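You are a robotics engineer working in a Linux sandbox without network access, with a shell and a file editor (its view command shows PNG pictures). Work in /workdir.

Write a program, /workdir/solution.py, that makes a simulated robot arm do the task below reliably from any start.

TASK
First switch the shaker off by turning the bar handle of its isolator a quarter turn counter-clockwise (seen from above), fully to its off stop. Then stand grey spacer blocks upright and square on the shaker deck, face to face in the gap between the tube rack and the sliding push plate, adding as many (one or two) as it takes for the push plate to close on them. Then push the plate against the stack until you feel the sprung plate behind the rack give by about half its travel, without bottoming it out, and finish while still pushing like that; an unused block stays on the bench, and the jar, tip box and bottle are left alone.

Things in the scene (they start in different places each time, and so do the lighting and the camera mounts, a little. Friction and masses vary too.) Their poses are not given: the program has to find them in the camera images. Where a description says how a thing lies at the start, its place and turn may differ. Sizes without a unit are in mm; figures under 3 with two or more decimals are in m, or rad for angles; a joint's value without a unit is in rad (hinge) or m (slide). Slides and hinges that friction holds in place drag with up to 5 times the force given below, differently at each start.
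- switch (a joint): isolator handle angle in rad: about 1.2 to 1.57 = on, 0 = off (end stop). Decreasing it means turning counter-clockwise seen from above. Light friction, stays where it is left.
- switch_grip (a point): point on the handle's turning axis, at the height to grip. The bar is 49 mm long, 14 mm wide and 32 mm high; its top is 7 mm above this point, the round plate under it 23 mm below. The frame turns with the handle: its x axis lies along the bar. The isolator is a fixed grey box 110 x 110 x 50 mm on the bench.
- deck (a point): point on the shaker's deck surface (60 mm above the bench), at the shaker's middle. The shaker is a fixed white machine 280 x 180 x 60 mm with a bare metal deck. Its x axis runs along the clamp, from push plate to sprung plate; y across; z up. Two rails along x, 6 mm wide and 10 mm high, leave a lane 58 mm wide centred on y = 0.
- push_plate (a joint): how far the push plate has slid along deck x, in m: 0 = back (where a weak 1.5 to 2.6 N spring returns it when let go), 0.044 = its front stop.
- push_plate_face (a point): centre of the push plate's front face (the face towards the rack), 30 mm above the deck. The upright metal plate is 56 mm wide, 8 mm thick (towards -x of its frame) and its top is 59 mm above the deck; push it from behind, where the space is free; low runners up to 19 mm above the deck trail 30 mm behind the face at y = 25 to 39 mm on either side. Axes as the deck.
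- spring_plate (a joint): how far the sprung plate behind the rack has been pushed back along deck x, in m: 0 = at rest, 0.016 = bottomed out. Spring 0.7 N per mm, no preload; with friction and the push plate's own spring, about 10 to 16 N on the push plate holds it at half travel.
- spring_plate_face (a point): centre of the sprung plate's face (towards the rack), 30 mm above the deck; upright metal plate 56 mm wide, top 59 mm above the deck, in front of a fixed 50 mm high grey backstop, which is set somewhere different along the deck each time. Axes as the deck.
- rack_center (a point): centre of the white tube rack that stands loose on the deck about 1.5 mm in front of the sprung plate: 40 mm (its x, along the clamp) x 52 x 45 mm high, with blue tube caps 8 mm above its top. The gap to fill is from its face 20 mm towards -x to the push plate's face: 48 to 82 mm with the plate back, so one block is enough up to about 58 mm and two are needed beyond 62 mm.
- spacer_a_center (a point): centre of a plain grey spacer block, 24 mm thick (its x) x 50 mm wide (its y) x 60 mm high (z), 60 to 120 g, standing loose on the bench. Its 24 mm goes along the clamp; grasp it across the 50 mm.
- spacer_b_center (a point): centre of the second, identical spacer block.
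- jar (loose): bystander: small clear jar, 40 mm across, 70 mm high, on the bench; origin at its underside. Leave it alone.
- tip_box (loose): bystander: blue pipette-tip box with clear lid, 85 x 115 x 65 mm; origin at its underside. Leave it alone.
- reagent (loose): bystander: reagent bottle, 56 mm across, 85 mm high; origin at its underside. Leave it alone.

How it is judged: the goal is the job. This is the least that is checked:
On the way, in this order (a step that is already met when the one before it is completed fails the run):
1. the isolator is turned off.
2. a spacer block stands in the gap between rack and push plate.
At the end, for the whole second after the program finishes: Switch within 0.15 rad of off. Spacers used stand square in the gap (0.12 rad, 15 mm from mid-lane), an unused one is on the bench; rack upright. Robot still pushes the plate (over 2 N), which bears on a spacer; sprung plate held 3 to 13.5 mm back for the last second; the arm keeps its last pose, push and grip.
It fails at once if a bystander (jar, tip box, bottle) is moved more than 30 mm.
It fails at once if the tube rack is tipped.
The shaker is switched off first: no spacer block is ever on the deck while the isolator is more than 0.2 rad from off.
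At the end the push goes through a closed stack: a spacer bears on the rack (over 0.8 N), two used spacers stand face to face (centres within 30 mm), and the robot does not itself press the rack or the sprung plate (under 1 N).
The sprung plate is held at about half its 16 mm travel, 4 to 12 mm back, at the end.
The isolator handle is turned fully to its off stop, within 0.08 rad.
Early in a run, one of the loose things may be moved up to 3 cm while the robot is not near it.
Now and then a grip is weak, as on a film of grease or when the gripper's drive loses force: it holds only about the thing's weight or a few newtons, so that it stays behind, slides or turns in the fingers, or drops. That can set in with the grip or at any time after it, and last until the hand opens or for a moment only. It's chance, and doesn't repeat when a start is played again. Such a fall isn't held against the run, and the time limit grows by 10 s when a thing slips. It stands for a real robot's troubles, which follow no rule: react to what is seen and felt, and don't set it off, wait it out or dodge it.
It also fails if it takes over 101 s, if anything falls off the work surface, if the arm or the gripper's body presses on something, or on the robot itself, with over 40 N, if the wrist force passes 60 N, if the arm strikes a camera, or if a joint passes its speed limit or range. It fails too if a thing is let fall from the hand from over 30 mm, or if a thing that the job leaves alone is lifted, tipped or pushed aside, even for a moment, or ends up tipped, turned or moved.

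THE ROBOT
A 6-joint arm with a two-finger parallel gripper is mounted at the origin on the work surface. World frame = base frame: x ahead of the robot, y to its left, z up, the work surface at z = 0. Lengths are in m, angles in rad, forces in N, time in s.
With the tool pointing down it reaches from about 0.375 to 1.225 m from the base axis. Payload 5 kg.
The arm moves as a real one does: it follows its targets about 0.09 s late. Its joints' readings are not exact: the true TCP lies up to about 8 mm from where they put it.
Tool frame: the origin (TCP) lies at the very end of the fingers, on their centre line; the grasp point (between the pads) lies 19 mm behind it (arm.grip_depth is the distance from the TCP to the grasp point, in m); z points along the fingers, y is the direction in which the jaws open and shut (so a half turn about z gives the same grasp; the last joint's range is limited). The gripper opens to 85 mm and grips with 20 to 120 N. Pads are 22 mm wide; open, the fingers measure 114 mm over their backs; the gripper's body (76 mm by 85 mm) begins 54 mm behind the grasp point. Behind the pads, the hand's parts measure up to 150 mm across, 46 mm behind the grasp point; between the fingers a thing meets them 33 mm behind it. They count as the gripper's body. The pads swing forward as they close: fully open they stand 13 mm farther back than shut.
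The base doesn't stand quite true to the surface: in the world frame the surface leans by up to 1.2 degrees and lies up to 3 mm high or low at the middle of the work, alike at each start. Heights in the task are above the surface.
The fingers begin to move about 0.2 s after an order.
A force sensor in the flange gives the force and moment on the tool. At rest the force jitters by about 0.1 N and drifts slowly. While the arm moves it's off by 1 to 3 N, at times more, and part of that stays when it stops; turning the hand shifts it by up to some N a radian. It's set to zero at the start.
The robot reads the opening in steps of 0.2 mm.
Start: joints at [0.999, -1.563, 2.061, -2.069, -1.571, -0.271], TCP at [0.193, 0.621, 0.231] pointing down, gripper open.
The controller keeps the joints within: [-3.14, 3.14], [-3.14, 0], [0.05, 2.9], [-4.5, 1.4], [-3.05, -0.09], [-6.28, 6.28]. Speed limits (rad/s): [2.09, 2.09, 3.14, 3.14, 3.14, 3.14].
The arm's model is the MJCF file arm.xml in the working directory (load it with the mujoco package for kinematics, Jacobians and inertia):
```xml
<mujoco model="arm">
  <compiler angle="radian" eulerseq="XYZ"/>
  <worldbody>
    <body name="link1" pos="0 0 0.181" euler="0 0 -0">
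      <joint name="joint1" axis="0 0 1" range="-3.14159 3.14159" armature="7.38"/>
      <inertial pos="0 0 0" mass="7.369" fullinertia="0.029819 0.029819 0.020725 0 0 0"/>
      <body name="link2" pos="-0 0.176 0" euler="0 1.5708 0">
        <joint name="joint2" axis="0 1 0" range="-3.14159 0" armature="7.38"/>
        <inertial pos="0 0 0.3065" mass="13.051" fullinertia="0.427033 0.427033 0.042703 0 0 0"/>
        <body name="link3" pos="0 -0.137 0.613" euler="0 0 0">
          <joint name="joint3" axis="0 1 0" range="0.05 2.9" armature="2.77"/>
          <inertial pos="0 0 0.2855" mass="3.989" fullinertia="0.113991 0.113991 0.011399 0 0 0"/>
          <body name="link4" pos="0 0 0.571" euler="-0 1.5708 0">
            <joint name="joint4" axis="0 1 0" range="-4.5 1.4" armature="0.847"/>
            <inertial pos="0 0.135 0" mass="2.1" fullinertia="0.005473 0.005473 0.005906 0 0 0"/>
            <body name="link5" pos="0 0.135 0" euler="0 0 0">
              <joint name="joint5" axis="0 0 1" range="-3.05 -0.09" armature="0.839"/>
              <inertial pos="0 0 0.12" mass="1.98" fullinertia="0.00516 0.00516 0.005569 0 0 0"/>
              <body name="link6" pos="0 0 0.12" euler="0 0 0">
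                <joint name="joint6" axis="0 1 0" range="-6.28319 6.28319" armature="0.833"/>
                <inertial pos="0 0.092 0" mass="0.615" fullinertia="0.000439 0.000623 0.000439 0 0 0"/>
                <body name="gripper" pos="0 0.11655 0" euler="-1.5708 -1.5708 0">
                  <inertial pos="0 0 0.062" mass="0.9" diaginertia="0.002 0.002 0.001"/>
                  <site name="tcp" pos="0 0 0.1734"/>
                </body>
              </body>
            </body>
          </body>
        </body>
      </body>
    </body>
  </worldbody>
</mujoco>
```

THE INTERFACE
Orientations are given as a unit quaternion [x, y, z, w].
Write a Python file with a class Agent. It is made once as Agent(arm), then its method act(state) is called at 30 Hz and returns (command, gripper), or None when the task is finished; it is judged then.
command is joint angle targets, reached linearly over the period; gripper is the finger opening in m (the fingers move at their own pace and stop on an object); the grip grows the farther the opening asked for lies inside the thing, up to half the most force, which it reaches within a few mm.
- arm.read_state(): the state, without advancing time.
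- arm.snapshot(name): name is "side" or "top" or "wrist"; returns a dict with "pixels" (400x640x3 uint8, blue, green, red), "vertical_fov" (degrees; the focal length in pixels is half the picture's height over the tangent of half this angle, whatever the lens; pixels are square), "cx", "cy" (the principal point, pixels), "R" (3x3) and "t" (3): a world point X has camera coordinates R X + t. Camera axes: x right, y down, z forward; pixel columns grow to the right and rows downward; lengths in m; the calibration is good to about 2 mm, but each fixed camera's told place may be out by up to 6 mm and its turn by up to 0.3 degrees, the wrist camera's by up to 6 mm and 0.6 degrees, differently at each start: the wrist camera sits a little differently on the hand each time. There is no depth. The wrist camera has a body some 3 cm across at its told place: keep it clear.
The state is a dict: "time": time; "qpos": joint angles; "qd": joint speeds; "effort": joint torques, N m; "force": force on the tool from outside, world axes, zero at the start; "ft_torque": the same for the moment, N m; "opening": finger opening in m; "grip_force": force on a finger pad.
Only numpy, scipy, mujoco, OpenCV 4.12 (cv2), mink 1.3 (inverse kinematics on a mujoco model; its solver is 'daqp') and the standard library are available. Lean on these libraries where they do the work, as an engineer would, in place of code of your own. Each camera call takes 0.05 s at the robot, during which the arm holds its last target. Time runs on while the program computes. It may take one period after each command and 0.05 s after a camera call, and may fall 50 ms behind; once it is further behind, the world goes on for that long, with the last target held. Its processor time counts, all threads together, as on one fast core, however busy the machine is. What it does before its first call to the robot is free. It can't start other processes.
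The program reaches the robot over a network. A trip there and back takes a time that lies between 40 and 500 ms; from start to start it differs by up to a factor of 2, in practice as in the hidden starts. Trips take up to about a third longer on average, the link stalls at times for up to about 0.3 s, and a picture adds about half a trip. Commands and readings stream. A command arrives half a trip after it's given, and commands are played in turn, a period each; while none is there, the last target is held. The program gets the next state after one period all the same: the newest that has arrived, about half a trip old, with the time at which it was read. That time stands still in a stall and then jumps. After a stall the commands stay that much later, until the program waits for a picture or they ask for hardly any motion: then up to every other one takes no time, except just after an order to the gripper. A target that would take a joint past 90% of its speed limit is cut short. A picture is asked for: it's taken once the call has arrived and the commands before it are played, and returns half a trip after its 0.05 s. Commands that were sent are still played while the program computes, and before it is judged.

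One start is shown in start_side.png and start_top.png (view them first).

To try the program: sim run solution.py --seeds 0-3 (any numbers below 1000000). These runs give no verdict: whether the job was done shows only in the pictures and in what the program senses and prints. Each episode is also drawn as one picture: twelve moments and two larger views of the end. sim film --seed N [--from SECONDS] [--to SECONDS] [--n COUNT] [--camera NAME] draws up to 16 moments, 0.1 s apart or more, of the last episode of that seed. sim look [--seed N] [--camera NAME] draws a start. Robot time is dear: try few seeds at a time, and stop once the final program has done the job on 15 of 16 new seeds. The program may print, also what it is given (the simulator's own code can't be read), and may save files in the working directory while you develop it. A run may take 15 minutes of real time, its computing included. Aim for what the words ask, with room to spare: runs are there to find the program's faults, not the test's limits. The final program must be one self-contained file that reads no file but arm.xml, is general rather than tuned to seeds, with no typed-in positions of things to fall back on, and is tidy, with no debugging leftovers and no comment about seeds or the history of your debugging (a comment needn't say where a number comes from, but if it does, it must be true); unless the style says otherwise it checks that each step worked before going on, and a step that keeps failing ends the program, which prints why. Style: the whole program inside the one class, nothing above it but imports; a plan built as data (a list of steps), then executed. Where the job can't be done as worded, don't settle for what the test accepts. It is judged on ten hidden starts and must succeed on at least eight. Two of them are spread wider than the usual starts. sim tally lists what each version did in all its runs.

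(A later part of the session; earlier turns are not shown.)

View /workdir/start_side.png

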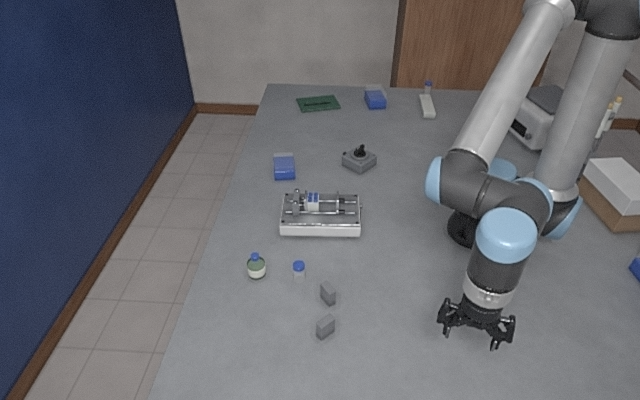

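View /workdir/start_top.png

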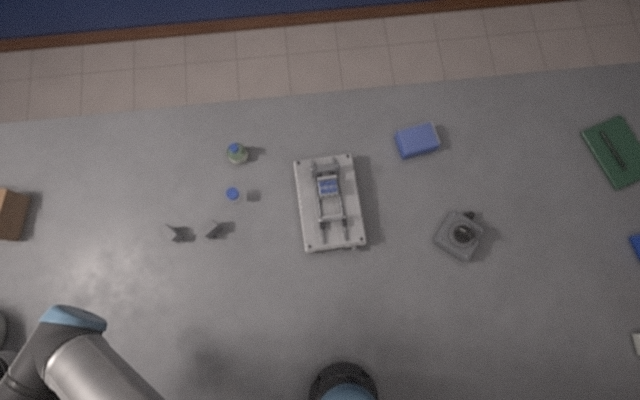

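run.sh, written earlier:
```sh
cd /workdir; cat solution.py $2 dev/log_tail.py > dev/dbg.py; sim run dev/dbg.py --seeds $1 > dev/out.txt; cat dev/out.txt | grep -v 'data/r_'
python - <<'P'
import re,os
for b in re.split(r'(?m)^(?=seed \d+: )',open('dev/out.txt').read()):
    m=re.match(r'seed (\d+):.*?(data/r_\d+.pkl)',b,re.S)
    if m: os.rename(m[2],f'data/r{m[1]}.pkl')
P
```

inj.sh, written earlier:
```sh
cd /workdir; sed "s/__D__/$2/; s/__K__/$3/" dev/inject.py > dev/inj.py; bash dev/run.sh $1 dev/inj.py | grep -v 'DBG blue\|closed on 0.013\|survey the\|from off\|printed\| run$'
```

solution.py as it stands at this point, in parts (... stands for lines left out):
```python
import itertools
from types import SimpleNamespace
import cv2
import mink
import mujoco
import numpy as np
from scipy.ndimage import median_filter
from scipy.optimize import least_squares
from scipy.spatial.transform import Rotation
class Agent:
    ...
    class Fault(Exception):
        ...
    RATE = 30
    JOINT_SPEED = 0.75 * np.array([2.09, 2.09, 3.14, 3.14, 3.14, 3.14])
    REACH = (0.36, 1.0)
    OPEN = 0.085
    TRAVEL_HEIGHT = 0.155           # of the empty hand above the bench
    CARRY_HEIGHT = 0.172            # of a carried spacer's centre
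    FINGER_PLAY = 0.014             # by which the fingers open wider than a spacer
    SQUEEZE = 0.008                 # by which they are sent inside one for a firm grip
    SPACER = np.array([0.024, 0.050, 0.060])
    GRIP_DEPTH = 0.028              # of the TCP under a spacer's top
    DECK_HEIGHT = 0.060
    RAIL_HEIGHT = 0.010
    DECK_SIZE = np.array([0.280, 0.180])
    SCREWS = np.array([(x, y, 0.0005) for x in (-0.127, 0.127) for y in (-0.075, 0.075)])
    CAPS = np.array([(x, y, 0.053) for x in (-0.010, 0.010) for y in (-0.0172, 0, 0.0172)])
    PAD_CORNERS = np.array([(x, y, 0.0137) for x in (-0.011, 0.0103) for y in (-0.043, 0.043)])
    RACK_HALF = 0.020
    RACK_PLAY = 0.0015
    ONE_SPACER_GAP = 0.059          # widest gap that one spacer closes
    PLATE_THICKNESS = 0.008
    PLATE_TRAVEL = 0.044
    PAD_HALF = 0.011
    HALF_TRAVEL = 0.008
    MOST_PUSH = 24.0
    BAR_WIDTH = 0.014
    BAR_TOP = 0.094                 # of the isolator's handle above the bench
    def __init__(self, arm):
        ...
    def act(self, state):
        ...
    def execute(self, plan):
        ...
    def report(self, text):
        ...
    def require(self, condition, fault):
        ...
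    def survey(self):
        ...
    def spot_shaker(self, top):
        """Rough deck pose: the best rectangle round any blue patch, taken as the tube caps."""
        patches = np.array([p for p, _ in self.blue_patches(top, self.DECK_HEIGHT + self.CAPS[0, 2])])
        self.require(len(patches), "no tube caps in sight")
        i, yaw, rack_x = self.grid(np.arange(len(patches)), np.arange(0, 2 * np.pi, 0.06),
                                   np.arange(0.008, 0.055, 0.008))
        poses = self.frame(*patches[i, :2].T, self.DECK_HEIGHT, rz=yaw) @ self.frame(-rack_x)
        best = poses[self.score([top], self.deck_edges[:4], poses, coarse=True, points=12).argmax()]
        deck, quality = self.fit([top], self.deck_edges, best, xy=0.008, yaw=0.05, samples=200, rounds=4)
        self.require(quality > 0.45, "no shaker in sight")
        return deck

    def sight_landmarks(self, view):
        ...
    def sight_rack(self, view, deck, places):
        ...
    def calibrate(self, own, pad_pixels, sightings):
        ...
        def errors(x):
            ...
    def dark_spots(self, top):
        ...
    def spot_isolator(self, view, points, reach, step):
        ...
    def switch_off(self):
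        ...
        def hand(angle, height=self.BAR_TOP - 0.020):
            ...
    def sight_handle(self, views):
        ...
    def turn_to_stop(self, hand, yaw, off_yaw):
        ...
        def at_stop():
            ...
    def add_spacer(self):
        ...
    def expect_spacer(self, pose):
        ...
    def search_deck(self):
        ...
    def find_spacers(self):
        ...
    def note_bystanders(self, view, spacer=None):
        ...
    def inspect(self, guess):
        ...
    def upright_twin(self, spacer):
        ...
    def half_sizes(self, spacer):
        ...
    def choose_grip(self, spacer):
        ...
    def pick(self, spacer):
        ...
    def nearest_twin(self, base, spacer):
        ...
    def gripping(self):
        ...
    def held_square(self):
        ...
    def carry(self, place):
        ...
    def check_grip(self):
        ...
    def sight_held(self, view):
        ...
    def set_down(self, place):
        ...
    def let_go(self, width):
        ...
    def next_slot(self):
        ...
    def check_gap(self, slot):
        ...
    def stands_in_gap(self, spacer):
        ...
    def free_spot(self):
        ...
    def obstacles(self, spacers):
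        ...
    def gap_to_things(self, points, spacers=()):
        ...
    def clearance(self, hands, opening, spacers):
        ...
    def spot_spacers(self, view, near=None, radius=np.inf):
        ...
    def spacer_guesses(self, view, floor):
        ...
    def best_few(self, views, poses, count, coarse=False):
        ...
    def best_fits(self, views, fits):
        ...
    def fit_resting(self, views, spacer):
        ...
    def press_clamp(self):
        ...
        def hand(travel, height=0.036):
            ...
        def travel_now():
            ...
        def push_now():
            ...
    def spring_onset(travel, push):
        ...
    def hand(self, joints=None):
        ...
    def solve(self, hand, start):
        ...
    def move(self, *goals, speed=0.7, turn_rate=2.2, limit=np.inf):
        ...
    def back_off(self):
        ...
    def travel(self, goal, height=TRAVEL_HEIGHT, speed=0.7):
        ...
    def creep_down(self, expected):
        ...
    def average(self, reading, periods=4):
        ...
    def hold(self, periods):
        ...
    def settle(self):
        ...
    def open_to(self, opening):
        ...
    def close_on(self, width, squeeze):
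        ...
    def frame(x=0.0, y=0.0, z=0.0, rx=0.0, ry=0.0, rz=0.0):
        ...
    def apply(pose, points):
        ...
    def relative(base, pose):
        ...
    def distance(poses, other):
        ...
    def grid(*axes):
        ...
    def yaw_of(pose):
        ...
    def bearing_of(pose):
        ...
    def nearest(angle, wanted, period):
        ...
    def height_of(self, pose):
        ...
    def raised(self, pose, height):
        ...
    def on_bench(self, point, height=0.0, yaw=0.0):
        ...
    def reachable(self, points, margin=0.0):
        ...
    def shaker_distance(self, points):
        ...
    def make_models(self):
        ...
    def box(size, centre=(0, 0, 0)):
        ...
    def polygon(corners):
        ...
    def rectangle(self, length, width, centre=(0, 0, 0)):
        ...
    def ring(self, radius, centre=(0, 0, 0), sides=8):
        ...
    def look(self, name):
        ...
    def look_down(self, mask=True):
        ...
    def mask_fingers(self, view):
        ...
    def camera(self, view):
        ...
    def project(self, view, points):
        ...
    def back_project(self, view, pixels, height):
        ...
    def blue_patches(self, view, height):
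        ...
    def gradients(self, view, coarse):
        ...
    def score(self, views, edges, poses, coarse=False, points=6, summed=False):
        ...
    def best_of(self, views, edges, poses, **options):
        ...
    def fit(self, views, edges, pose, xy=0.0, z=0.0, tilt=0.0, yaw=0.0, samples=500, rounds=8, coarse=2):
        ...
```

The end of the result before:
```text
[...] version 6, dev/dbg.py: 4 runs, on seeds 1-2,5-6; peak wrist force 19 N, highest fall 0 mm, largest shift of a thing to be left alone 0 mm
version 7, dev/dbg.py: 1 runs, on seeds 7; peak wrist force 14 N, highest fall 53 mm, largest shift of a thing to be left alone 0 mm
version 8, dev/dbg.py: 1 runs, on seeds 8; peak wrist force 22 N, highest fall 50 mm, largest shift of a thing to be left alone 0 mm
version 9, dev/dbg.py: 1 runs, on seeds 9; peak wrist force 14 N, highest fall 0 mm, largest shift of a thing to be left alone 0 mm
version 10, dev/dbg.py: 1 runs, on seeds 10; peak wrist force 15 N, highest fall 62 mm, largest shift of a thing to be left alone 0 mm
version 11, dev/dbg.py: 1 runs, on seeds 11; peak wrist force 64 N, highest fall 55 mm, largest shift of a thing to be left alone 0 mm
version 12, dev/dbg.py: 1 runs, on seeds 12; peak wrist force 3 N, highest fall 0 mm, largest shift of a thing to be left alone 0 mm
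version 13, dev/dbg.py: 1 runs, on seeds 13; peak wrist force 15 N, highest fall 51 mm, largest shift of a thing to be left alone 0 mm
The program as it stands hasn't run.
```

```bash
cd /workdir && sed -i 's/self.require(quality > 0.45, "no shaker in sight")/self.require(quality > 0.25, "no shaker in sight")/' solution.py && bash dev/run.sh 12,41; bash dev/inj.sh 11 0.003 0
```

```text
seed 12: ran (56.57 s, 1.0 s of it while the program computed)
  peaks (forces smoothed over 0.04 s; joint_speed as a share of its limit): {'wrist_N': 13.67, 'joint_speed': 0.74}
  printed:
    [  5.0 s] the gap is 60.8 mm and takes 2 spacer(s)
    [  5.0 s] survey the shaker: done
    [  6.8 s] DBG isolator 0.29 [ 0.0145 -0.0023 -0.0019]
    [  6.8 s] switch the isolator off: no isolator where one was expected
    [  9.3 s] DBG isolator 0.68 [0.0133 0.0013 0.0009]
    [ 12.4 s] DBG closed on 0.0130 46.9
    [ 17.4 s] the handle is -0.010 rad from off
    [ 17.4 s] switch the isolator off: done
    [ 20.2 s] DBG blue [0.715 0.276 0.083] 0.030
    [ 20.2 s] DBG blue [0.621 0.36  0.08 ] 0.038
    [ 20.2 s] DBG found [([0.549, 0.289], 1.97), ([0.491, 0.411], 1.87)]
    [ 22.1 s] DBG spacer [1.13] [0.0018 0.0017] z 0.0296
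    [ 22.1 s] DBG grip room 0.0324 width 0.05
    [ 24.8 s] DBG closed on 0.0489 63.4
    [ 27.1 s] DBG held [40. 40. 40. 38.] [ 0.0005 -0.      0.0018] 0.011 op 0.0489 gf 62.8
    [ 32.2 s] DBG down False -0.0010 op 0.0496 gf 21.2
    [ 34.2 s] DBG placed 1.06 [ 0.0003  0.0014 -0.0001] 0.020
    [ 34.2 s] stand the first spacer in the gap: done
    [ 36.0 s] DBG spacer [0.91] [ 0.0005 -0.0011] z 0.0293
    [ 36.0 s] DBG grip room 0.0727 width 0.05
    [ 38.9 s] DBG closed on 0.0492 63.8
    [ 41.1 s] DBG held [38. 37. 37. 38.] [-0.0021 -0.     -0.0008] -0.015 op 0.0492 gf 63.0
    [ 46.3 s] DBG down False -0.0023 op 0.0496 gf 22.4
    [ 48.1 s] DBG placed 1.01 [0.001  0.0011 0.0015] -0.007
    [ 48.1 s] stand the second spacer in the gap: done
    [ 54.0 s] DBG closed 0.0143 onset 0.0143
    [ 55.2 s] pushing with 9.7 N; the sprung plate has given 8.0 mm by feel and 7.8 mm by sight 0.76
    [ 55.2 s] press the clamp: done
seed 41: ran (69.54 s, 1.33 s of it while the program computed)
  peaks (forces smoothed over 0.04 s; joint_speed as a share of its limit): {'wrist_N': 13.65, 'joint_speed': 0.69}
  printed:
    [  5.4 s] the gap is 77.5 mm and takes 2 spacer(s)
    [  5.4 s] survey the shaker: done
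    [  7.8 s] DBG isolator 0.72 [-0.0033 -0.0135  0.0002]
    [ 11.2 s] DBG closed on 0.0130 46.6
    [ 16.5 s] the handle is -0.007 rad from off
    [ 16.5 s] switch the isolator off: done
    [ 19.3 s] DBG blue [0.658 0.29  0.081] 0.027
    [ 19.3 s] DBG blue [0.41  0.443 0.073] 0.038
    [ 19.3 s] DBG blue [ 0.649 -0.195  0.084] 0.036
    [ 19.3 s] DBG found [([0.53, 0.418], 1.88), ([0.479, 0.368], 1.98), ([0.492, -0.134], 0.37)]
    [ 21.1 s] DBG spacer [1.11, 1.03] [-0.0019  0.0004] z 0.0295
    [ 21.1 s] DBG grip room 0.0165 width 0.05
    [ 23.9 s] DBG closed on 0.0492 63.2
    [ 25.6 s] stand the first spacer in the gap: the spacer slipped out of the fingers
    [ 26.6 s] DBG spacer [1.13, 0.84] [ 0.0004 -0.0008] z 0.0298
    [ 26.6 s] DBG grip room 0.0168 width 0.05
    [ 29.5 s] DBG closed on 0.0489 63.2
    [ 31.8 s] DBG held [40. 38. 37. 37.] [-0.001   0.      0.0012] 0.010 op 0.0489 gf 62.4
    [ 37.8 s] DBG down False -0.0019 op 0.0496 gf 21.8
    [ 39.6 s] DBG placed 1.16 [-0.0007  0.0009  0.0014] 0.001
    [ 39.6 s] stand the first spacer in the gap: done
    [ 41.4 s] DBG spacer [0.99] [-0.0032  0.0017] z 0.0298
    [ 41.4 s] DBG grip room 0.0245 width 0.05
    [ 44.2 s] DBG closed on 0.0489 63.6
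    [ 45.8 s] stand the second spacer in the gap: the spacer slipped out of the fingers
    [ 46.9 s] DBG spacer [0.99] [-0.0002  0.0007] z 0.0293
    [ 46.9 s] DBG grip room 0.0238 width 0.05
    [ 49.6 s] DBG closed on 0.0492 63.5
    [ 52.0 s] DBG held [36. 32. 32. 28.] [ 0.0005  0.     -0.0002] -0.002 op 0.0492 gf 63.1
    [ 57.9 s] DBG down False -0.0023 op 0.0496 gf 22.5
    [ 59.6 s] DBG placed 1.20 [ 0.0011 -0.0015  0.0004] 0.003
    [ 59.6 s] stand the second spacer in the gap: done
    [ 67.0 s] DBG closed 0.0310 onset 0.0309
    [ 68.1 s] pushing with 9.8 N; the sprung plate has given 8.0 mm by feel and 7.2 mm by sight 0.80
    [ 68.1 s] press the clamp: done
seed 12 drawn, picture: /workdir/pics/film_29_12.png
seed 41 drawn, picture: /workdir/pics/film_29_41.png
2 run
seed 11: stopped at 101.01 s: out of time (101.01 s, 1.06 s of it while the program computed)
  peaks (forces smoothed over 0.04 s; joint_speed as a share of its limit): {'wrist_N': 19.41, 'joint_speed': 0.74}
    [  5.2 s] the gap is 54.1 mm and takes 1 spacer(s)
    [  7.0 s] DBG isolator 0.79 [ 0.0064 -0.0093  0.0022]
    [ 15.6 s] switch the isolator off: done
    [ 17.7 s] DBG found [([0.342, 0.358], 1.37), ([0.521, 0.321], 2.05), ([0.433, -0.101], 0.34), ([0.709, -0.357], 0.29), ([0.395, -0.141], 0.26)]
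    [ 19.5 s] DBG spacer [1.03] [-0.0013  0.0001] z 0.0294
    [ 19.5 s] DBG grip room 0.0462 width 0.05
    [ 22.3 s] DBG closed on 0.0489 63.6
    [ 23.8 s] INJECT
    [ 25.4 s] stand the first spacer in the gap: the spacer slipped out of the fingers
    [ 29.1 s] DBG deck 23832 0.17 0
    [ 30.2 s] DBG spacer [0.94] [0.0113 0.1983] z 0.0243
    [ 32.3 s] DBG spacer [1.05] [-0.0016 -0.0012] z 0.0252
    [ 32.3 s] DBG grip room 0.0319 width 0.024
    [ 35.1 s] DBG closed on 0.0228 59.6
    [ 35.1 s] the spacer cannot go in as it is held: putting it on the bench to grip it anew
    [ 36.6 s] DBG held [31. 31. 32. 34.] [ 0.     -0.0044 -0.0014] -0.007 op 0.0228 gf 59.1
    [ 42.6 s] DBG down False 0.0003 op 0.0238 gf 18.2
    [ 46.7 s] DBG spacer [1.02] [-0.0004 -0.0001] z 0.0243
    [ 46.7 s] DBG grip room 0.0390 width 0.024
    [ 49.4 s] DBG closed on 0.0228 59.7
    [ 49.4 s] the spacer cannot go in as it is held: putting it on the bench to grip it anew
    [ 50.6 s] DBG held [31. 25. 28. 22.] [-0.     -0.0005  0.0006] -0.028 op 0.0228 gf 59.3
    [ 57.5 s] DBG down False -0.0007 op 0.0238 gf 19.1
    [ 59.2 s] DBG spacer [1.06] [ 0.     -0.0001] z 0.0245
    [ 59.2 s] DBG grip room 0.0386 width 0.024
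    [ 62.0 s] DBG closed on 0.0228 59.6
    [ 62.0 s] the spacer cannot go in as it is held: putting it on the bench to grip it anew
    [ 63.2 s] DBG held [34. 26. 34. 26.] [-0.     -0.0003  0.0006] -0.012 op 0.0228 gf 59.3
    [ 69.5 s] DBG down False -0.0004 op 0.0238 gf 19.5
    [ 70.4 s] stand the first spacer in the gap: could not get a square grip on the spacer
    [ 71.3 s] DBG spacer [1.07] [0.0001 0.0001] z 0.0243
    [ 71.3 s] DBG grip room 0.0387 width 0.024
    [ 74.0 s] DBG closed on 0.0228 59.7
    [ 74.0 s] the spacer cannot go in as it is held: putting it on the bench to grip it anew
    [ 75.3 s] DBG held [32. 27. 32. 27.] [-0.      0.0022  0.0009] -0.002 op 0.0228 gf 59.3
    [ 81.6 s] DBG down False -0.0007 op 0.0238 gf 19.4
    [ 83.4 s] DBG spacer [1.05] [-0.0001 -0.0001] z 0.0243
    [ 83.4 s] DBG grip room 0.0388 width 0.024
    [ 86.2 s] DBG closed on 0.0228 59.7
    [ 86.2 s] the spacer cannot go in as it is held: putting it on the bench to grip it anew
    [ 87.4 s] DBG held [32. 24. 26. 23.] [0.     0.0001 0.0008] -0.030 op 0.0228 gf 59.3
    [ 93.5 s] DBG down False -0.0007 op 0.0238 gf 18.7
    [ 95.3 s] DBG spacer [1.09] [0.0002 0.0003] z 0.0244
    [ 95.3 s] DBG grip room 0.0387 width 0.024
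    [ 98.1 s] DBG closed on 0.0228 59.7
    [ 98.1 s] the spacer cannot go in as it is held: putting it on the bench to grip it anew
    [ 99.3 s] DBG held [30. 24. 30. 26.] [0.     0.0021 0.0006] -0.009 op 0.0228 gf 59.3
seed 11 drawn, picture: /workdir/pics/film_30_11.png
```

View /workdir/pics/film_30_11.png

```bash
cd /workdir && cat dev/inject.py dev/log_tail.py dev/hh.py; sim film --seed 11 --from 23.5 --to 45 --n 16 --camera side
```

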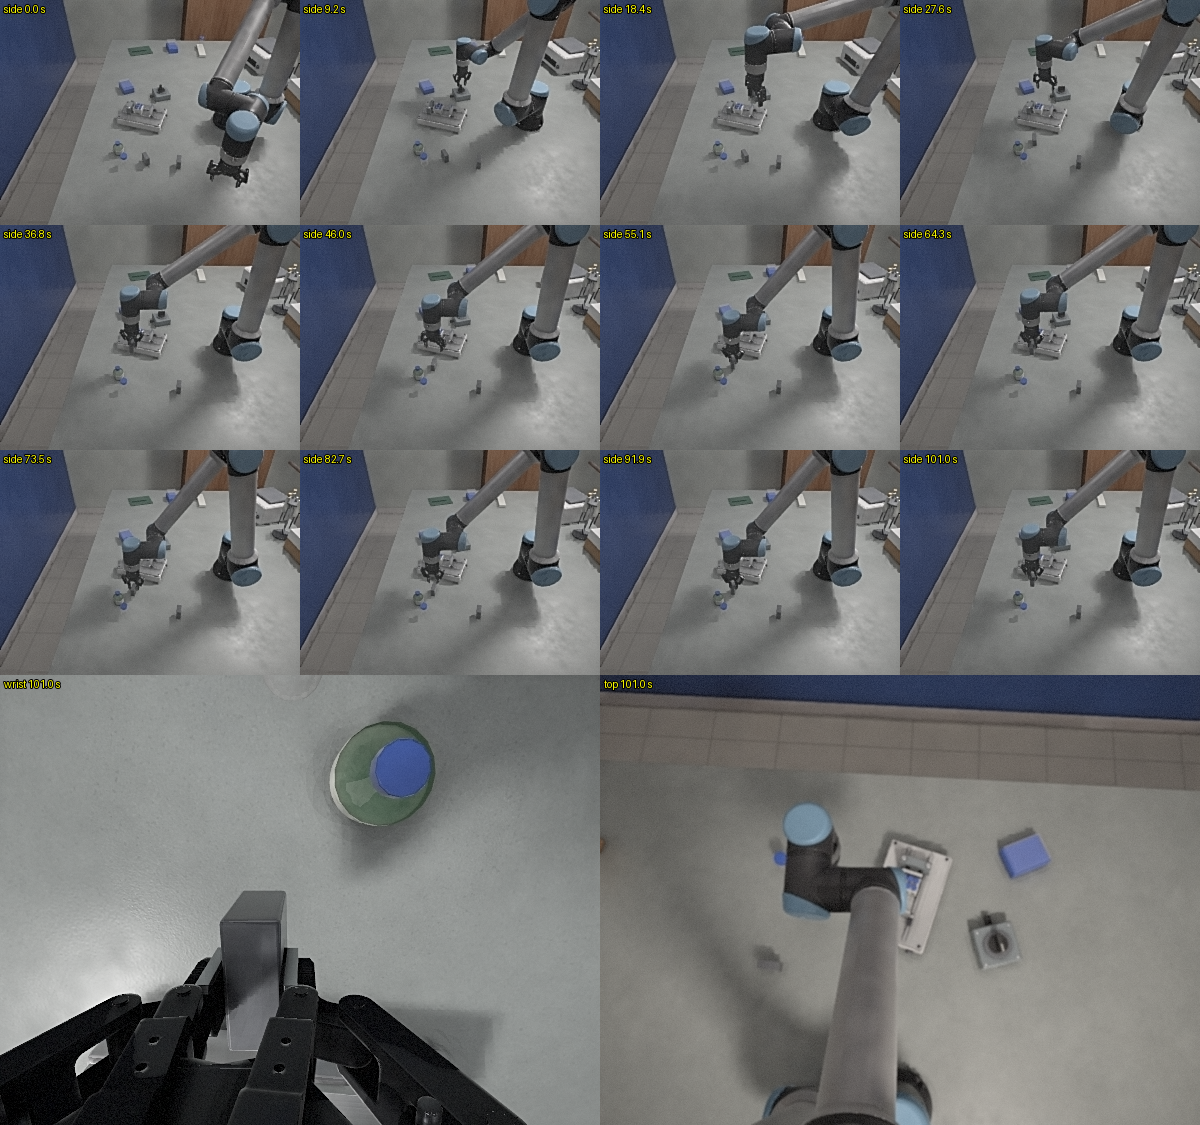

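```text


_Plain = Agent
class Agent(_Plain):
    DIST = __D__
    _n = 0
    def act(s, st):
        r = super().act(st)
        if r is not None and s.gripping() and s._n == 0 and len(s.stack) == min(__K__, s.spacers_needed - 1) and s.height_of(s.hand()) > .15 and s.distance(s.hand(), s.next_slot()) < s.DIST:
            s._n = 1; s.report('INJECT')
        if r is not None and 0 < s._n < 9:
            s._n += 1; return r[0], .056
        return r


import pickle, time as _t
_Base = Agent
class Agent(_Base):
    def __init__(s, arm):
        super().__init__(arm); s._views=[]; s._log=[]; s._fits=[]
    def look(s, name):
        v=super().look(name); v.time=s.state['time']; s._views.append(v); return v
    def fit(s, views, edges, pose, **k):
        p,q=super().fit(views, edges, pose, **k)
        s._fits.append(([i for i,v in enumerate(s._views) if v is views[-1]][0],edges,p,q,s.camera(views[-1]))); return p,q
    def act(s, st):
        try: r=super().act(st)
        except Exception:
            import traceback; print(traceback.format_exc()); r=None
        s._log.append((st,s.joints,s.opening))
        if r is None:
            fn=f'data/r_{_t.time_ns()%10**9}.pkl'; print(fn)
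            pickle.dump(dict(views=[{k:x for k,x in vars(v).items() if k not in('gradients','clear')} for v in s._views],log=s._log,fits=s._fits,
               A={k:getattr(s,k) for k in('mount','told_mount','deck','bench','isolator','rack_x','plate_x','stack','off_yaw','bystanders')}),open(fn,'wb'))
        return r
import sys;sys.path.insert(0,'.')
from vis import *
from solution import Agent
from types import SimpleNamespace
def load_run(s):
    D=pickle.load(open(f'data/r{s}.pkl','rb'));A=Agent(None)
    for k,v in D['A'].items(): setattr(A,k,v)
    A.state=D['log'][-1][0]
    V=[SimpleNamespace(**v,gradients={},clear=np.ones((400,640),np.float32)) for v in D['views']]
    return A,V,D
def dv(A,w): return dict(px=w.pixels,T=A.camera(w),K=w.lens)
def nm(f,x0,st):
    x0=np.array(x0,float)
    for _ in range(3): o=minimize(lambda x:-f(x),x0,method='Nelder-Mead',options=dict(initial_simplex=np.vstack([x0,x0+np.diag(st)]),xatol=1e-5,fatol=1e-4,maxfev=3000));x0=o.x
    return x0,-o.fun
picture: /workdir/pics/part_2_11.png
```

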